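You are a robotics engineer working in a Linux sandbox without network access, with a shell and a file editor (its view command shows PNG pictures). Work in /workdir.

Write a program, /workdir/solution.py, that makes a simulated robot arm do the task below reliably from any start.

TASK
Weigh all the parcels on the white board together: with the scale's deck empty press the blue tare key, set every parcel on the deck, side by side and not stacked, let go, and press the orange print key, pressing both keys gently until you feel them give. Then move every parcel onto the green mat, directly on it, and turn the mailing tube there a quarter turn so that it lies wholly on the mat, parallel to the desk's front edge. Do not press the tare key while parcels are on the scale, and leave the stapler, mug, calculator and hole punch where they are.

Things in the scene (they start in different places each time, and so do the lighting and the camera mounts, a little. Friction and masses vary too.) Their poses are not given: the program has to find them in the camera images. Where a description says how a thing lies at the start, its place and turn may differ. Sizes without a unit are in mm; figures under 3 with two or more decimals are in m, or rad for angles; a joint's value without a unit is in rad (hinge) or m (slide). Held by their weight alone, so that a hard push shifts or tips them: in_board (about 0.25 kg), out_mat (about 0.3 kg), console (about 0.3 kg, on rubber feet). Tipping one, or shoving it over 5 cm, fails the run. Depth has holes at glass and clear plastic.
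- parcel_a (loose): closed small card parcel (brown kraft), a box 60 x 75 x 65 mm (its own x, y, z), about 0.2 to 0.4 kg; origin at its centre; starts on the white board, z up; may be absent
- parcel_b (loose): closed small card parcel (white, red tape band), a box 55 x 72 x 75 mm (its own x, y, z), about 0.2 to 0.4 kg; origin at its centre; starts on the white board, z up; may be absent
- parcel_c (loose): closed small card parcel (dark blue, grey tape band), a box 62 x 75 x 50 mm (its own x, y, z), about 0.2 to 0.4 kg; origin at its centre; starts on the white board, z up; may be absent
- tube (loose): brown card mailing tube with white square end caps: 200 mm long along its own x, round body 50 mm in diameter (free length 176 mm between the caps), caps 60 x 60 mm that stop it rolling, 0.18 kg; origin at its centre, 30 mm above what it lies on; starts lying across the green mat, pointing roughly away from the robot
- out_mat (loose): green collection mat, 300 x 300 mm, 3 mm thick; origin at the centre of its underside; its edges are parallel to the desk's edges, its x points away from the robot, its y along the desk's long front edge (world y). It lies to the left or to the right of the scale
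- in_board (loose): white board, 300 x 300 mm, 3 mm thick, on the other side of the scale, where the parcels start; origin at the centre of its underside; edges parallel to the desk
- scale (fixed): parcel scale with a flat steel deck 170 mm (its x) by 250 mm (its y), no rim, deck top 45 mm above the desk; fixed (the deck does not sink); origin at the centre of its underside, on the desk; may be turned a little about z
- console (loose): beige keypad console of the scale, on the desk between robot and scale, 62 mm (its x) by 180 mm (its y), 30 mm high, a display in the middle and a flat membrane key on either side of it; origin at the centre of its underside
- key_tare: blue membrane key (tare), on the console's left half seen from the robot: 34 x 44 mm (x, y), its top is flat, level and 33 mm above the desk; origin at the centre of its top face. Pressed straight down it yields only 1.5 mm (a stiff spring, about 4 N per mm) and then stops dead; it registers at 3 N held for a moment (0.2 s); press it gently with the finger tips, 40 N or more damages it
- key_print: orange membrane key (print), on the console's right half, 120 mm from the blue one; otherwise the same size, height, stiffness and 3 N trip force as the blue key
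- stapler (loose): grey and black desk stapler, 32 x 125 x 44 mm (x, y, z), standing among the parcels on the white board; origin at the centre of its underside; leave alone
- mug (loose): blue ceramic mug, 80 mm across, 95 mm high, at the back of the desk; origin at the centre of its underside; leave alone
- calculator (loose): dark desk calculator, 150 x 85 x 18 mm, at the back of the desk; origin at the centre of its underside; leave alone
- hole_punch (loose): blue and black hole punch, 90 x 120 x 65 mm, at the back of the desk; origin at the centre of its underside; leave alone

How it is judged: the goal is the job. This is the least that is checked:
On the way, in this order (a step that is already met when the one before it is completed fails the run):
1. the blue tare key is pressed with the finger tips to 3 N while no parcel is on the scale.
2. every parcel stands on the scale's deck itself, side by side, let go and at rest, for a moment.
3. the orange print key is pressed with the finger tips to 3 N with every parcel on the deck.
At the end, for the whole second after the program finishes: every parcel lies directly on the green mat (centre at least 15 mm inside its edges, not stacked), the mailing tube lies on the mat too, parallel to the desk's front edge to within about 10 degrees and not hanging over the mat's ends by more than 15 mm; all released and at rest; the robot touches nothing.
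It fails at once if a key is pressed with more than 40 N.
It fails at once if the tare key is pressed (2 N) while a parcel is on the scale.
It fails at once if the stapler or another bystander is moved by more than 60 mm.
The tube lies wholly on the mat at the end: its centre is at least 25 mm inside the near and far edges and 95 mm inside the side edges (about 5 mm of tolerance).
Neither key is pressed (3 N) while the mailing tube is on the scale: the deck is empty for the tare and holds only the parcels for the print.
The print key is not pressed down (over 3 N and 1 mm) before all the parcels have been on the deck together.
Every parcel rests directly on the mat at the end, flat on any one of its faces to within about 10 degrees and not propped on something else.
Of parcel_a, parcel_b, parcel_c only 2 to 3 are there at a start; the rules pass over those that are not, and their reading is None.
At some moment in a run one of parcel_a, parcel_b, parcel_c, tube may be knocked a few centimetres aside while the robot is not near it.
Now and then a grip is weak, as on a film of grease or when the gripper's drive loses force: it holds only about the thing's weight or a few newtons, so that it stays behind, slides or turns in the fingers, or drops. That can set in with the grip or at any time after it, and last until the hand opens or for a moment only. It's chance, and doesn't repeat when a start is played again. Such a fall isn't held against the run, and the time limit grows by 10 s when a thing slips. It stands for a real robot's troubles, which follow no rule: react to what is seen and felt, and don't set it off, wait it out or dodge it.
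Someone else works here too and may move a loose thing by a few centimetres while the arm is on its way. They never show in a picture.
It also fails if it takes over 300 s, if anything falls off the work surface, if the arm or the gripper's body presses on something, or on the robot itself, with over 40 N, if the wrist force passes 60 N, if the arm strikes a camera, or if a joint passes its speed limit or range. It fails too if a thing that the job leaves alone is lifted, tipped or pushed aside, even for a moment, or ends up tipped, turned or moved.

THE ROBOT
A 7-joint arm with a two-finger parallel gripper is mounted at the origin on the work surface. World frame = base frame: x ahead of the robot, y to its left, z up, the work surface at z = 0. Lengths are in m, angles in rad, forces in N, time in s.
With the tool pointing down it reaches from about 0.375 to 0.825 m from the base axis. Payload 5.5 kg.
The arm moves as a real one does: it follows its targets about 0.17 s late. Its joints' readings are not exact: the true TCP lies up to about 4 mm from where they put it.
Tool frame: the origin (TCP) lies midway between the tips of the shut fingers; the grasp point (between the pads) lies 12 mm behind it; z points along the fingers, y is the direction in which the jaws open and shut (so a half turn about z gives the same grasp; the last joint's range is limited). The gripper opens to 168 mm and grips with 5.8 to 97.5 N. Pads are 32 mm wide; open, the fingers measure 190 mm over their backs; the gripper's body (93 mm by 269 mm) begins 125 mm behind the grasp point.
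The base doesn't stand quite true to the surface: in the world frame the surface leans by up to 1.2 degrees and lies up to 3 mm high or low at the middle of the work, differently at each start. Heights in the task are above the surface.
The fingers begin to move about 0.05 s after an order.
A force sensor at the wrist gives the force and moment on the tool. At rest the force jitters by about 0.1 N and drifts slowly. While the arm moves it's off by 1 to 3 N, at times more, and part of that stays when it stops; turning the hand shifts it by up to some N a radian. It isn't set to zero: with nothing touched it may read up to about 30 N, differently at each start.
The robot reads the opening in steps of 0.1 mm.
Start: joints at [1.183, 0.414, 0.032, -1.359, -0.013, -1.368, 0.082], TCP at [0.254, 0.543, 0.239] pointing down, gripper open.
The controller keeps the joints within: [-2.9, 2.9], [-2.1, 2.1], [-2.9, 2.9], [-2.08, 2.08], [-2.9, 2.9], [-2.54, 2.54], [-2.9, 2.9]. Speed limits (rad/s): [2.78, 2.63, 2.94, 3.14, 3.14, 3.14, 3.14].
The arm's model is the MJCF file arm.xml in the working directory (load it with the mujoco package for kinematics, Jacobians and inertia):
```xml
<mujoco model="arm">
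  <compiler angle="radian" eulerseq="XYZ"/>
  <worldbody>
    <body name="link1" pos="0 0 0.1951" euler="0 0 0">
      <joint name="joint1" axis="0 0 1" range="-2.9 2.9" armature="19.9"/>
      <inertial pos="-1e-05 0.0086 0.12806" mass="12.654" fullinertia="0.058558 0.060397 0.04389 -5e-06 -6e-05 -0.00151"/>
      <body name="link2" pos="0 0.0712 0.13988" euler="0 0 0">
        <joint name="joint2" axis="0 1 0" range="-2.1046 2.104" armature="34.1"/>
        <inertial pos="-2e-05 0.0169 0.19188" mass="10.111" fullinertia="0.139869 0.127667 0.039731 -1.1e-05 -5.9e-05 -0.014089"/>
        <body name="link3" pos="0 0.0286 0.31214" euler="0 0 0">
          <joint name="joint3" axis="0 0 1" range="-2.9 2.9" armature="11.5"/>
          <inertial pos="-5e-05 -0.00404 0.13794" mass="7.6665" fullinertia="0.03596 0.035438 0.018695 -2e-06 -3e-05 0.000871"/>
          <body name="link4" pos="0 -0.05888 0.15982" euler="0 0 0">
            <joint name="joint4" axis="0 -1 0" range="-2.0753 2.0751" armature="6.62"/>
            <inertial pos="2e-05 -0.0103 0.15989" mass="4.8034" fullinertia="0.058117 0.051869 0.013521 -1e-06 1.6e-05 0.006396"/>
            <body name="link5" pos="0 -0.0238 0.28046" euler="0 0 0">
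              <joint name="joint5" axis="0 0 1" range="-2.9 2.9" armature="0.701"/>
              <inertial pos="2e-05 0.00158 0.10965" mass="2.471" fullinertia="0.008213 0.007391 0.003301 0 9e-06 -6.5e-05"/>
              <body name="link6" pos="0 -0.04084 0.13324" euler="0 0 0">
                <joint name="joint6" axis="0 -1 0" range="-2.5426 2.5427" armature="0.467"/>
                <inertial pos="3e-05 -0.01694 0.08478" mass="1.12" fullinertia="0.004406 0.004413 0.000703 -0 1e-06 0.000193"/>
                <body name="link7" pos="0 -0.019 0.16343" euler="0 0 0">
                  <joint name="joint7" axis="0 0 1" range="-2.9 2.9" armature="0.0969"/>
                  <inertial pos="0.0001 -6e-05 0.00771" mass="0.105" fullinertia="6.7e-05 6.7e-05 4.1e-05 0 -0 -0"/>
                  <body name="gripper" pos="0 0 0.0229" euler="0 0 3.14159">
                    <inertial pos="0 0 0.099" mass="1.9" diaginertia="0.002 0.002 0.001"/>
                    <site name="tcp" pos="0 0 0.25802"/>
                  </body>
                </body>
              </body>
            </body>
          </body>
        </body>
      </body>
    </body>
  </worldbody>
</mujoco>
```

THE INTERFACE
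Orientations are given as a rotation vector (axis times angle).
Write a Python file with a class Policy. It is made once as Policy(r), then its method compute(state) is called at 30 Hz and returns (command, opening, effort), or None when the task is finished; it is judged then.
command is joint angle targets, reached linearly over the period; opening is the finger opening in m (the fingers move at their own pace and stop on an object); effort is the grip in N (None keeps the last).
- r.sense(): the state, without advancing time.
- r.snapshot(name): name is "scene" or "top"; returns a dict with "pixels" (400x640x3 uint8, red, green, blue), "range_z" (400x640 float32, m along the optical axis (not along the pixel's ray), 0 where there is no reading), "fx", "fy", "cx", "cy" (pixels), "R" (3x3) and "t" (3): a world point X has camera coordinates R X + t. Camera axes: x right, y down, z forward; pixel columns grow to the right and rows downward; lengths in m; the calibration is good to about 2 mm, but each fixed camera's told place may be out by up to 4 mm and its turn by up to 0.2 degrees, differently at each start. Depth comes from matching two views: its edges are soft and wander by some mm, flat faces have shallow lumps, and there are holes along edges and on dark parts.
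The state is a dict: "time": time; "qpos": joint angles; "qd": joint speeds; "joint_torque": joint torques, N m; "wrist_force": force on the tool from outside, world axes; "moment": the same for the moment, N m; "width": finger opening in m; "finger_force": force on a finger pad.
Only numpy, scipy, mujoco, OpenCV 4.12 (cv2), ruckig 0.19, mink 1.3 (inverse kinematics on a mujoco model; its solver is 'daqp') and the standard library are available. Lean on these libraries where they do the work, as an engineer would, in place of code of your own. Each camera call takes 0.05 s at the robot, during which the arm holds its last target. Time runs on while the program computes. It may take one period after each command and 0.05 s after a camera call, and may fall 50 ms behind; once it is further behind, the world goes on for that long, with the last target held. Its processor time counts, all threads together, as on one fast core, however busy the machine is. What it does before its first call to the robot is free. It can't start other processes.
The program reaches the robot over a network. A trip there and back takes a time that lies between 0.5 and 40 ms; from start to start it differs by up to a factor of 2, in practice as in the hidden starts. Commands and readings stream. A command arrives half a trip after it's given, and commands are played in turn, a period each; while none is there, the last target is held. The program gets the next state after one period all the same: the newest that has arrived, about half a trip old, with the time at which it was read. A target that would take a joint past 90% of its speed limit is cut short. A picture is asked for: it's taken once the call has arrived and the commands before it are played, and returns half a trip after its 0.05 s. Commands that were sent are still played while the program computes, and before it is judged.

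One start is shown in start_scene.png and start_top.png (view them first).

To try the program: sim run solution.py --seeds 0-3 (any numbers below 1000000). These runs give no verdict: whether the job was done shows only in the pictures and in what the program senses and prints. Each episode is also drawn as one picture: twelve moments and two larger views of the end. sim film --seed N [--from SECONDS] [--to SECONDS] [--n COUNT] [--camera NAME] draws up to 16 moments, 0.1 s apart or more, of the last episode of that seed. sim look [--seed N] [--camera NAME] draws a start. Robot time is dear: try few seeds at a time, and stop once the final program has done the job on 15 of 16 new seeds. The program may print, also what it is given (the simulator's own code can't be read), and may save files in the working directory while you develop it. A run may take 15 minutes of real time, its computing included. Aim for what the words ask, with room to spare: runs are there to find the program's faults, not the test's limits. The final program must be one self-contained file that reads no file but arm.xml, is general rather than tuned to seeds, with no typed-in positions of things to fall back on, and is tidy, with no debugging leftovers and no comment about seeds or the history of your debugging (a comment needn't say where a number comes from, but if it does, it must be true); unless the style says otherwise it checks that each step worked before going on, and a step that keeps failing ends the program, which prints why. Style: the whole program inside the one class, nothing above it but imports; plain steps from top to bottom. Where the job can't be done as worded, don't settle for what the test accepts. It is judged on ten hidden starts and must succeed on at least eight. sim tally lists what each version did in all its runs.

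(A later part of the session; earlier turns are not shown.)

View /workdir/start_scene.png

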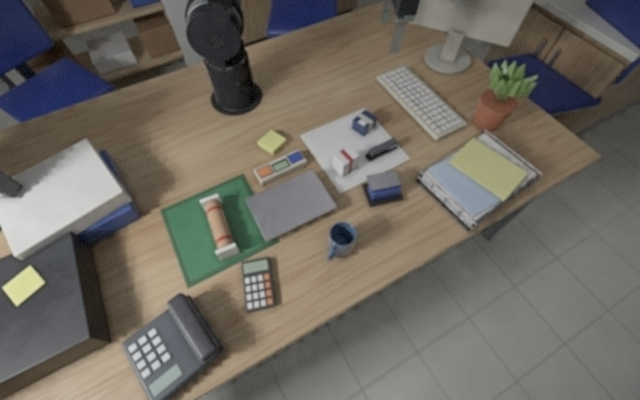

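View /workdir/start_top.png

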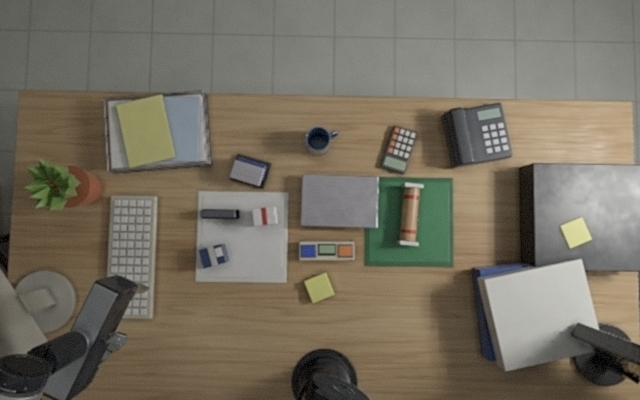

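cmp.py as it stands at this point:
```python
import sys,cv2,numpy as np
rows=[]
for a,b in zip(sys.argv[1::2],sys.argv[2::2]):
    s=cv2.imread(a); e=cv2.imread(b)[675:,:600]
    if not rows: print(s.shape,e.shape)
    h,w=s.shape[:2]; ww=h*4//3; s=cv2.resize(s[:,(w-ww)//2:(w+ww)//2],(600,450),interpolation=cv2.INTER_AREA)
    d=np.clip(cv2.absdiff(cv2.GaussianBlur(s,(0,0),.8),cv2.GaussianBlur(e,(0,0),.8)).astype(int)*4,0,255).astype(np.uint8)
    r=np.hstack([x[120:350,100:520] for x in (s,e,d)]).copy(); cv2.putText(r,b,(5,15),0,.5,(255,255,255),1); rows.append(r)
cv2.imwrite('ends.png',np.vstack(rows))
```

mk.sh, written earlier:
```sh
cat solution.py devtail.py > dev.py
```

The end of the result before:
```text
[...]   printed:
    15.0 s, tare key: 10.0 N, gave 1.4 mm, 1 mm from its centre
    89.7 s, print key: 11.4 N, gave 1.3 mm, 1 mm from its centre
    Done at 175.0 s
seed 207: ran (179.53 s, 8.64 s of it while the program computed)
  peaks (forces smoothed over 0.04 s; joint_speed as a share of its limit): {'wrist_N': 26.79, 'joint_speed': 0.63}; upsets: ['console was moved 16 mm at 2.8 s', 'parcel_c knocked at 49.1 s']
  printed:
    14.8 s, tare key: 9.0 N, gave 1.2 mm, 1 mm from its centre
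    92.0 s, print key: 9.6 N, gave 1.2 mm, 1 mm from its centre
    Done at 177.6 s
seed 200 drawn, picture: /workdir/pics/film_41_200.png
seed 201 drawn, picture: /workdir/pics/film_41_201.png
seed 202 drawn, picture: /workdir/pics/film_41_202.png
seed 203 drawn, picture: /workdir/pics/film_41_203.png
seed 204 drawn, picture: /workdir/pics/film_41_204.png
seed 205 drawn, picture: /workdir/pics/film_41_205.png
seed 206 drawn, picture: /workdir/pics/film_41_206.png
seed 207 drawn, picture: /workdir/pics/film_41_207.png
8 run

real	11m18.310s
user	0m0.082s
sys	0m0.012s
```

```bash
cd /workdir; cat > cmp.py <<'E'
import sys,cv2,numpy as np,subprocess
rows=[]
for b in sys.argv[1:]:
    seed=b.split('_')[-1][:-4]
    a=subprocess.run(['sim','look','--seed',seed,'--camera','top'],capture_output=True,text=True).stdout.split()[-1]
    s=cv2.imread(a); e=cv2.imread(b)[675:,:600]
    g=lambda x:cv2.cvtColor(x,cv2.COLOR_BGR2GRAY)
    sift=cv2.SIFT_create(); k1,d1=sift.detectAndCompute(g(s),None); k2,d2=sift.detectAndCompute(g(e),None)
    m=[x for x,y in cv2.BFMatcher().knnMatch(d1,d2,k=2) if x.distance<.75*y.distance]
    H,_=cv2.findHomography(np.float32([k1[x.queryIdx].pt for x in m]),np.float32([k2[x.trainIdx].pt for x in m]),cv2.RANSAC,1.5)
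    s=cv2.warpPerspective(s,H,(600,450),flags=cv2.INTER_CUBIC)
    d=np.clip(cv2.absdiff(cv2.GaussianBlur(s,(0,0),.8),cv2.GaussianBlur(e,(0,0),1.3)).astype(int)*3,0,255).astype(np.uint8)
    r=np.hstack([x[130:340,105:495] for x in (e,d)]).copy(); cv2.putText(r,seed,(5,15),0,.5,(255,255,255),1); rows.append(r)
im=np.vstack([np.hstack(rows[i:i+2]) for i in range(0,len(rows),2)])
cv2.imwrite('ends.png',cv2.resize(im,None,fx=1.25,fy=1.25,interpolation=cv2.INTER_CUBIC))
E
python cmp.py pics/film_41_20*.png
```

View /workdir/ends.png

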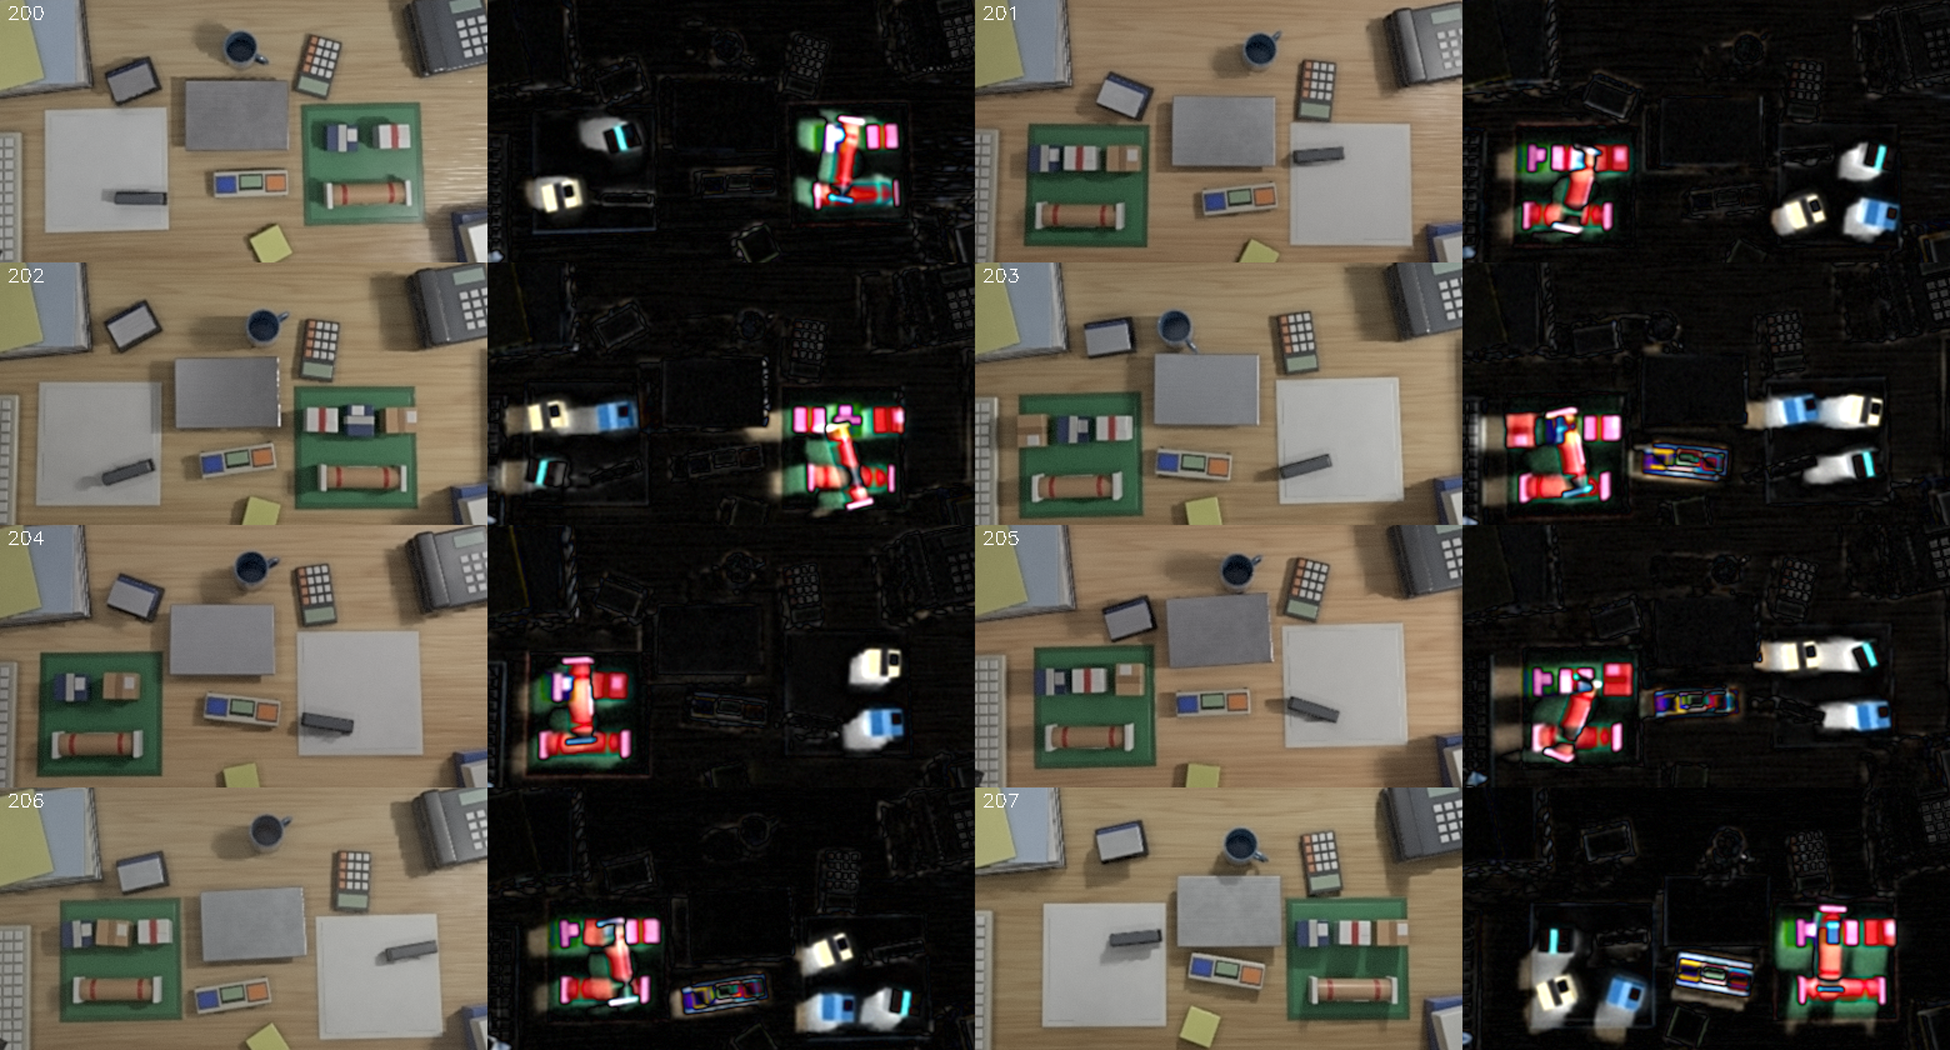

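```bash
cd /workdir; md5sum solution.py; sim run solution.py --seeds 208-215 | tee out.txt; python cmp.py $(grep -o '/workdir/pics/film_[0-9_]*.png' out.txt)
```

View /workdir/ends.png

```text
c42d33bdf9f76fcee678902fa5714622  solution.py
seed 208: ran (191.72 s, 9.9 s of it while the program computed)
  peaks (forces smoothed over 0.04 s; joint_speed as a share of its limit): {'wrist_N': 22.92, 'joint_speed': 0.68}; upsets: ['parcel_a knocked at 33.4 s']
  printed:
    13.7 s, tare key: 9.6 N, gave 1.3 mm, 2 mm from its centre
    45.3 s, parcel_a: it slipped from the fingers
    102.9 s, print key: 9.5 N, gave 1.4 mm, 0 mm from its centre
    124.4 s, tube: it did not touch down where expected
    Done at 189.6 s
seed 209: ran (172.72 s, 7.75 s of it while the program computed)
  peaks (forces smoothed over 0.04 s; joint_speed as a share of its limit): {'wrist_N': 23.31, 'joint_speed': 0.56}
  printed:
    13.8 s, tare key: 9.7 N, gave 1.2 mm, 2 mm from its centre
    87.7 s, print key: 9.6 N, gave 1.2 mm, 2 mm from its centre
    Done at 170.8 s
seed 210: ran (199.55 s, 10.07 s of it while the program computed)
  peaks (forces smoothed over 0.04 s; joint_speed as a share of its limit): {'wrist_N': 30.25, 'joint_speed': 0.7}; upsets: ['console was moved 23 mm at 3.7 s', 'parcel_b knocked at 45.2 s']
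  printed:
    15.2 s, tare key: 9.3 N, gave 1.3 mm, 2 mm from its centre
    54.3 s, parcel_c: it did not touch down where expected
    112.6 s, print key: 9.6 N, gave 1.3 mm, 1 mm from its centre
    Done at 197.7 s
seed 211: ran (131.9 s, 5.1 s of it while the program computed)
  peaks (forces smoothed over 0.04 s; joint_speed as a share of its limit): {'wrist_N': 23.94, 'joint_speed': 0.65}; upsets: ['console was moved 22 mm at 3.7 s', 'tube knocked at 30.0 s']
  printed:
    14.5 s, tare key: 10.0 N, gave 1.5 mm, 1 mm from its centre
    66.8 s, print key: 10.3 N, gave 1.3 mm, 1 mm from its centre
    Done at 130.1 s
seed 212: ran (175.91 s, 8.52 s of it while the program computed)
  peaks (forces smoothed over 0.04 s; joint_speed as a share of its limit): {'wrist_N': 22.96, 'joint_speed': 0.53}
  printed:
    13.8 s, tare key: 8.6 N, gave 1.3 mm, 1 mm from its centre
    86.4 s, print key: 9.7 N, gave 1.2 mm, 1 mm from its centre
    Done at 174.1 s
seed 213: ran (176.72 s, 8.18 s of it while the program computed)
  peaks (forces smoothed over 0.04 s; joint_speed as a share of its limit): {'wrist_N': 30.99, 'joint_speed': 0.6}
  printed:
    14.1 s, tare key: 9.1 N, gave 1.3 mm, 1 mm from its centre
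    89.6 s, print key: 10.0 N, gave 1.2 mm, 2 mm from its centre
    Done at 174.8 s
seed 214: ran (134.28 s, 4.91 s of it while the program computed)
  peaks (forces smoothed over 0.04 s; joint_speed as a share of its limit): {'wrist_N': 30.21, 'joint_speed': 0.61}; upsets: ['console was moved 24 mm at 2.9 s', 'tube knocked at 23.3 s']
  printed:
    15.2 s, tare key: 9.3 N, gave 1.2 mm, 0 mm from its centre
    68.2 s, print key: 9.7 N, gave 1.3 mm, 1 mm from its centre
    Done at 132.4 s
seed 215: ran (174.9 s, 6.25 s of it while the program computed)
  peaks (forces smoothed over 0.04 s; joint_speed as a share of its limit): {'wrist_N': 24.91, 'joint_speed': 0.64}; upsets: ['console was moved 25 mm at 3.0 s', 'parcel_a knocked at 65.7 s']
  printed:
    14.3 s, tare key: 9.7 N, gave 1.4 mm, 0 mm from its centre
    66.9 s, print key: 9.7 N, gave 1.3 mm, 1 mm from its centre
    76.9 s, parcel_a: it is not squarely between the fingers
    109.0 s, print key: 9.5 N, gave 1.4 mm, 1 mm from its centre
    Done at 173.1 s
seed 208 drawn, picture: /workdir/pics/film_49_208.png
seed 209 drawn, picture: /workdir/pics/film_49_209.png
seed 210 drawn, picture: /workdir/pics/film_49_210.png
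seed 211 drawn, picture: /workdir/pics/film_49_211.png
seed 212 drawn, picture: /workdir/pics/film_49_212.png
seed 213 drawn, picture: /workdir/pics/film_49_213.png
seed 214 drawn, picture: /workdir/pics/film_49_214.png
seed 215 drawn, picture: /workdir/pics/film_49_215.png
8 run
```

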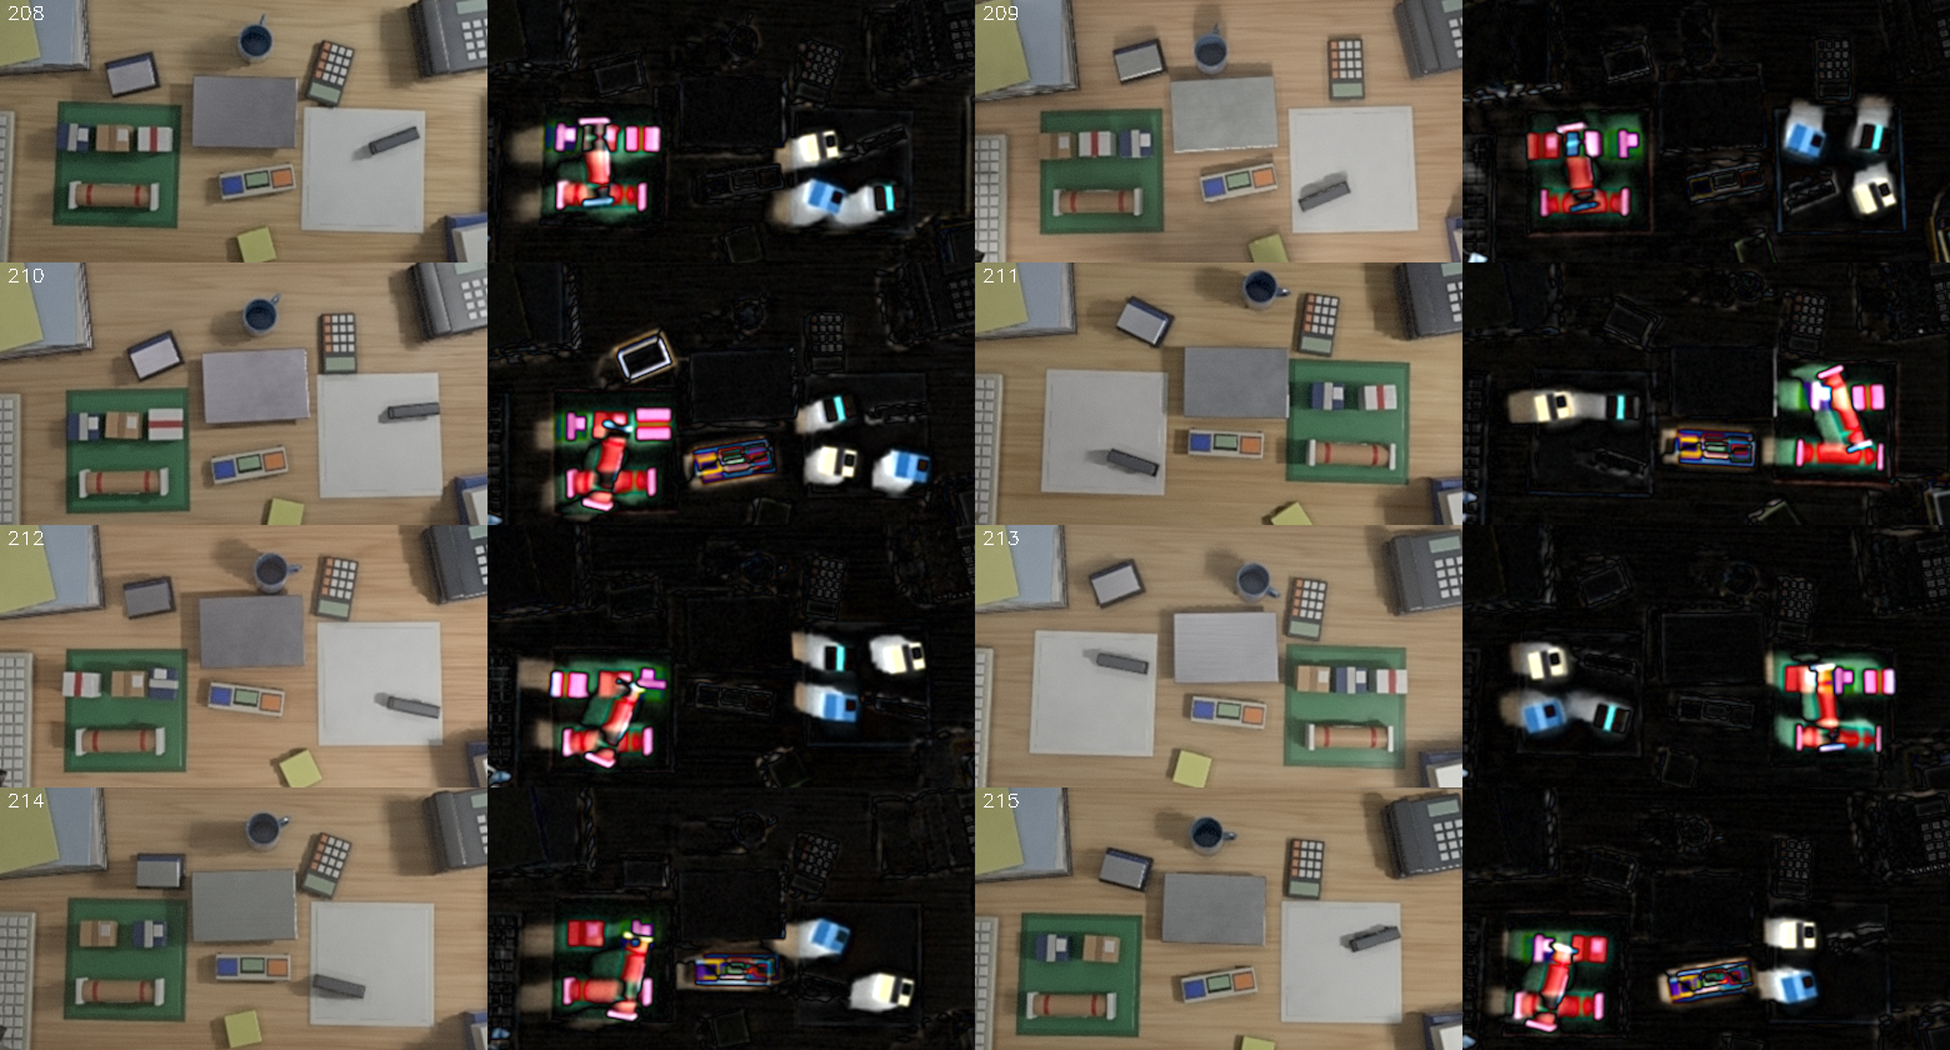

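```bash
cd /workdir; sim film --seed 210 --from 44 --to 74 --n 16 --camera scene; sim film --seed 215 --from 64 --to 94 --n 16 --camera scene; ls -t pics | head -2; python -c "
import cv2,glob
for f in glob.glob('pics/part_*_21*.png'): print(f,cv2.imread(f).shape)"
```

```text
picture: /workdir/pics/part_1_210.png
picture: /workdir/pics/part_2_215.png
part_2_215.png
part_1_210.png
pics/part_1_210.png (900, 1200, 3)
pics/part_2_215.png (900, 1200, 3)
```

```bash
cd /workdir; python - <<'E'
import cv2,numpy as np
for f,o in (('pics/part_1_210.png','a.png'),('pics/part_2_215.png','b.png')):
    im=cv2.imread(f); T=[]
    for r in range(4):
        R=[]
        for c in range(4):
            t=im[r*225:(r+1)*225,c*300:(c+1)*300]; x=cv2.resize(t[60:160,100:220],None,fx=3.8,fy=3.8,interpolation=cv2.INTER_CUBIC); x[:14,:80]=t[:14,:80]; R.append(x)
        T.append(np.hstack(R))
    cv2.imwrite(o,np.vstack(T))
E
```

View /workdir/a.png

View /workdir/b.png

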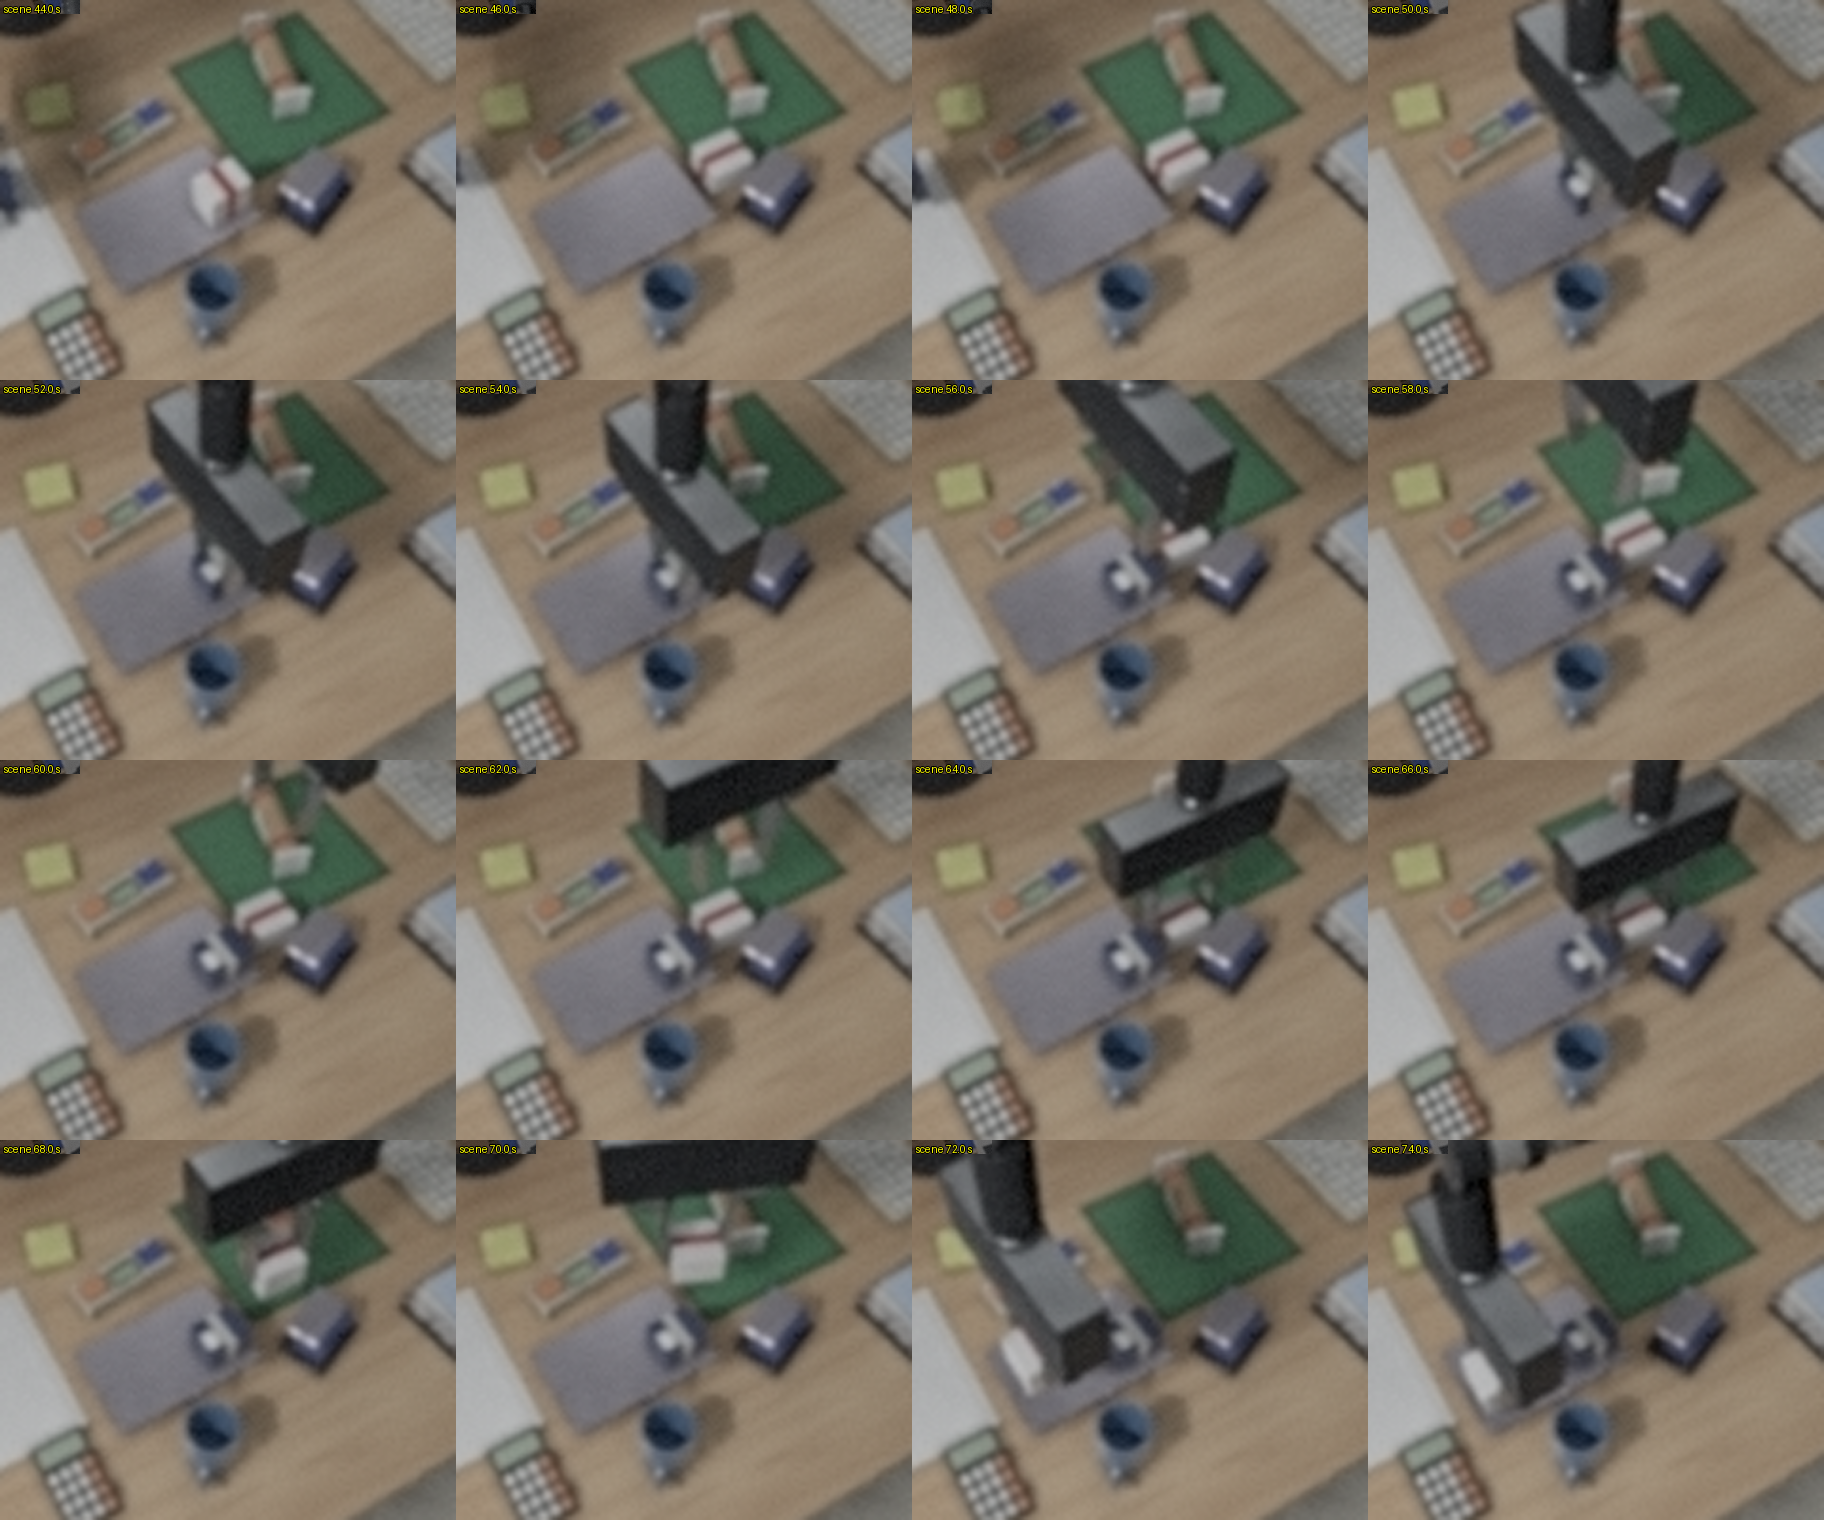

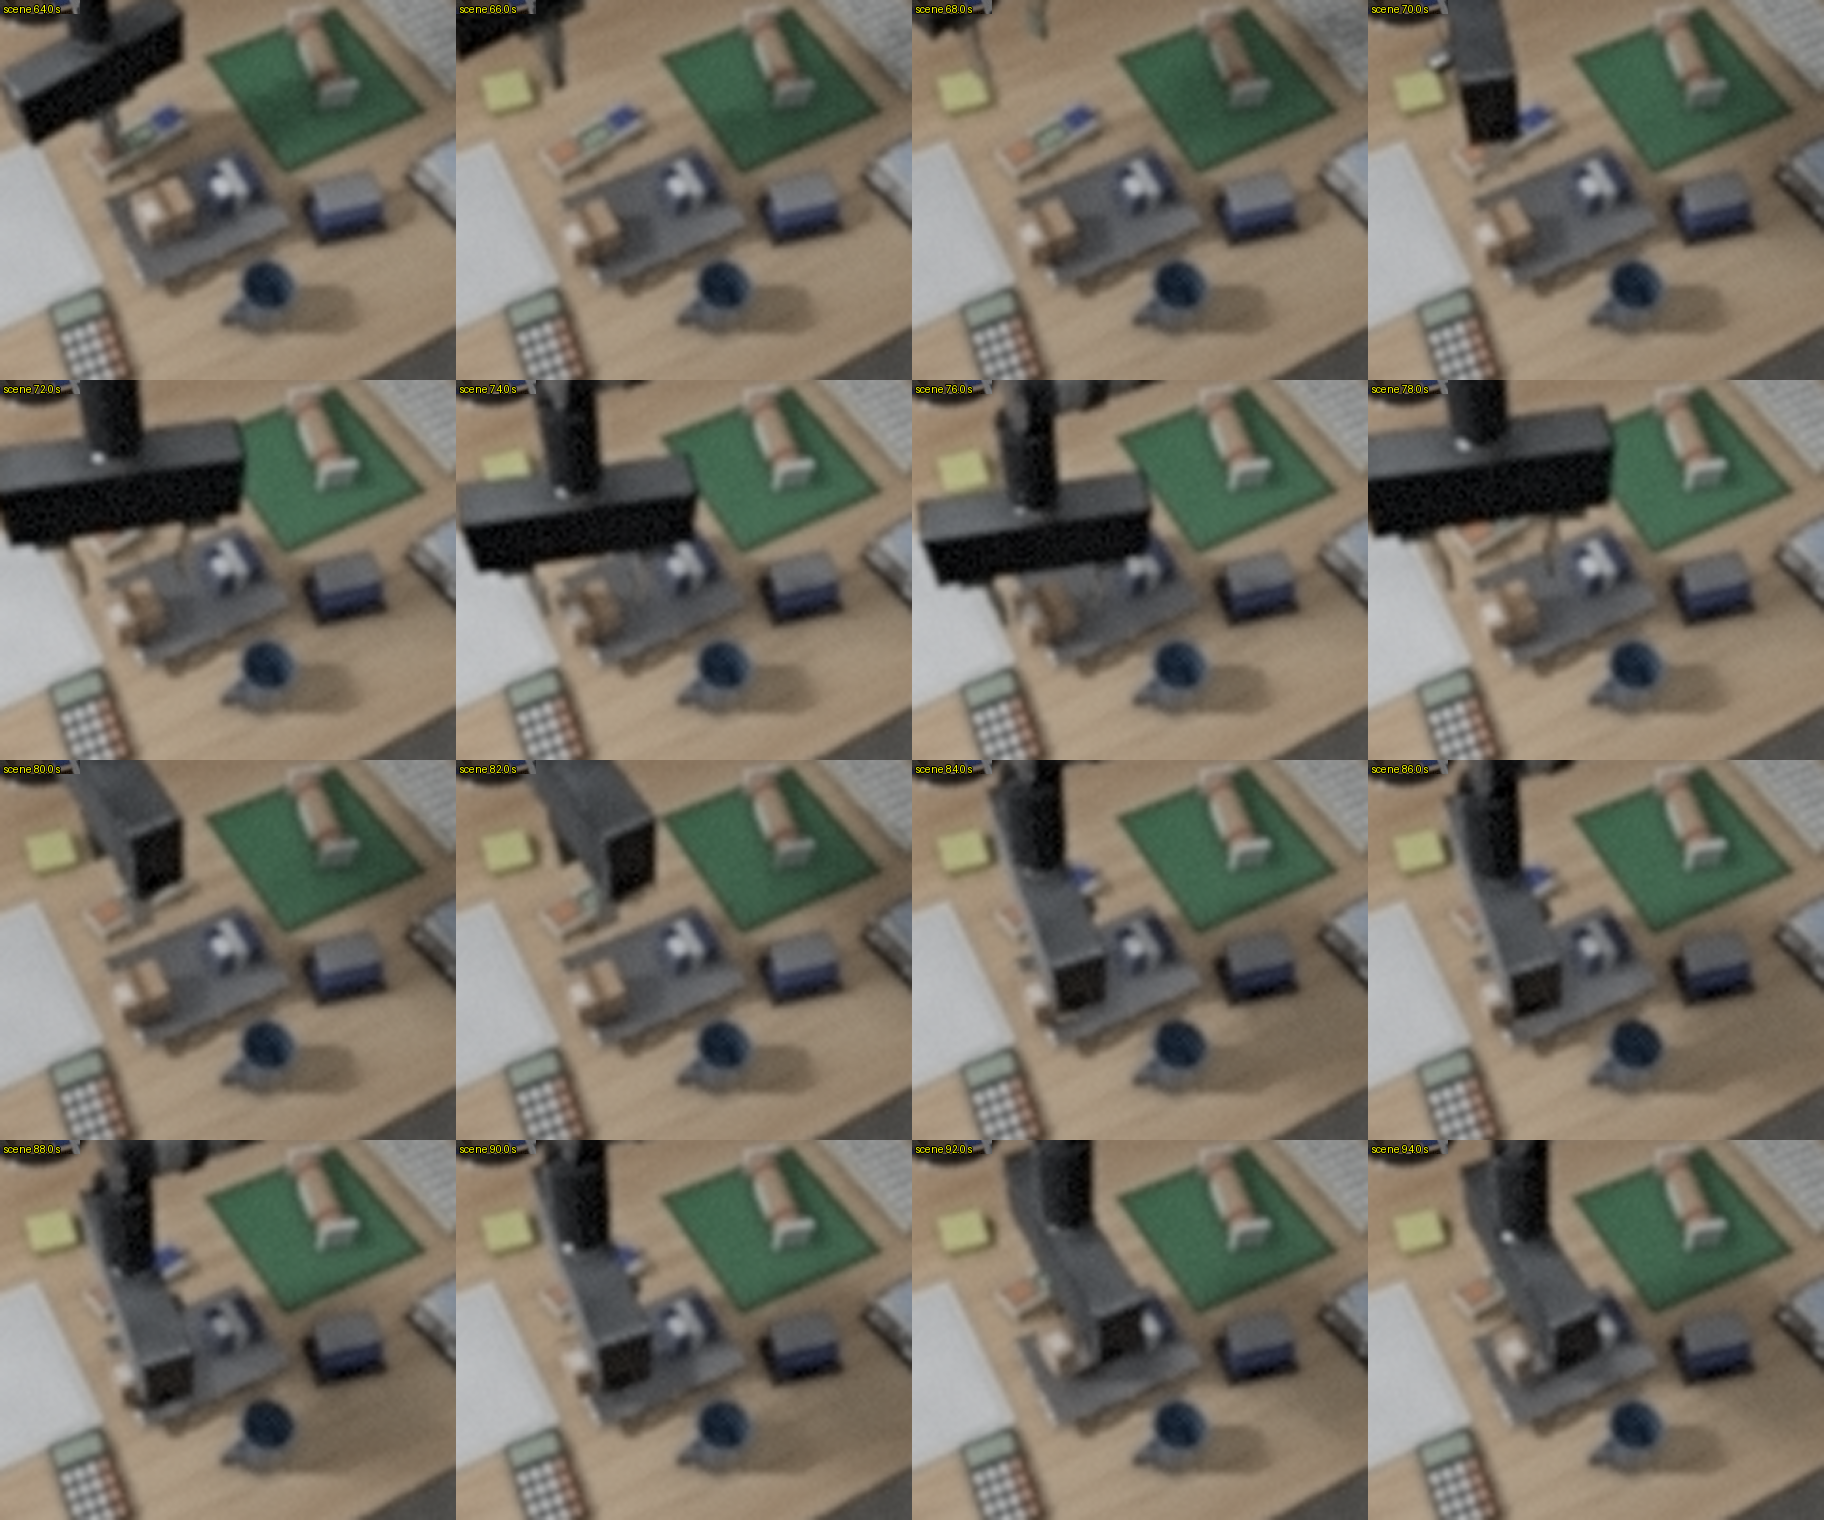

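```bash
cd /workdir; sim tally | tail -8; md5sum solution.py; mkdir -p dev && mv data dev/ && for f in *.py; do [ $f != solution.py ] && mv $f dev/; done; mv mk.sh pr out.txt a.png b.png c.png ends.png dev/; rm -rf __pycache__; ls; grep -n -i -E "seed|debug|pickle|open\(" solution.py; head -13 solution.py
```

```text
version 4, exp.py: 2 runs, on seeds 2-3; peak wrist force 34 N, highest fall 0 mm, largest shift of a thing to be left alone 0 mm
version 5, exp.py: 2 runs, on seeds 2-3; peak wrist force 47 N, highest fall 0 mm, largest shift of a thing to be left alone 0 mm
version 6, drop.py: 4 runs, on seeds 5-8; peak wrist force 29 N, highest fall 86 mm, largest shift of a thing to be left alone 8 mm
version 7, inj.py: 2 runs, on seeds 0,4; peak wrist force 26 N, highest fall 0 mm, largest shift of a thing to be left alone 0 mm
version 8, solution.py: 8 runs, on seeds 100-107; peak wrist force 29 N, highest fall 4 mm, largest shift of a thing to be left alone 3 mm
version 9, exp.py: 1 runs, on seeds 102; peak wrist force 2 N, highest fall 0 mm, largest shift of a thing to be left alone 0 mm
version 10, exp.py: 1 runs, on seeds 102; peak wrist force 18 N, highest fall 0 mm, largest shift of a thing to be left alone 0 mm
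version 11, solution.py as it stands: 16 runs, on seeds 200-215; peak wrist force 31 N, highest fall 6 mm, largest shift of a thing to be left alone 9 mm
c42d33bdf9f76fcee678902fa5714622  solution.py
arm.xml
dev
pics
solution.py
start_scene.png
start_top.png
from itertools import product
from types import SimpleNamespace

import cv2
import mink
import mujoco
import numpy as np
import ruckig
from scipy.optimize import least_squares
from scipy.spatial.transform import Rotation


class Policy:
```

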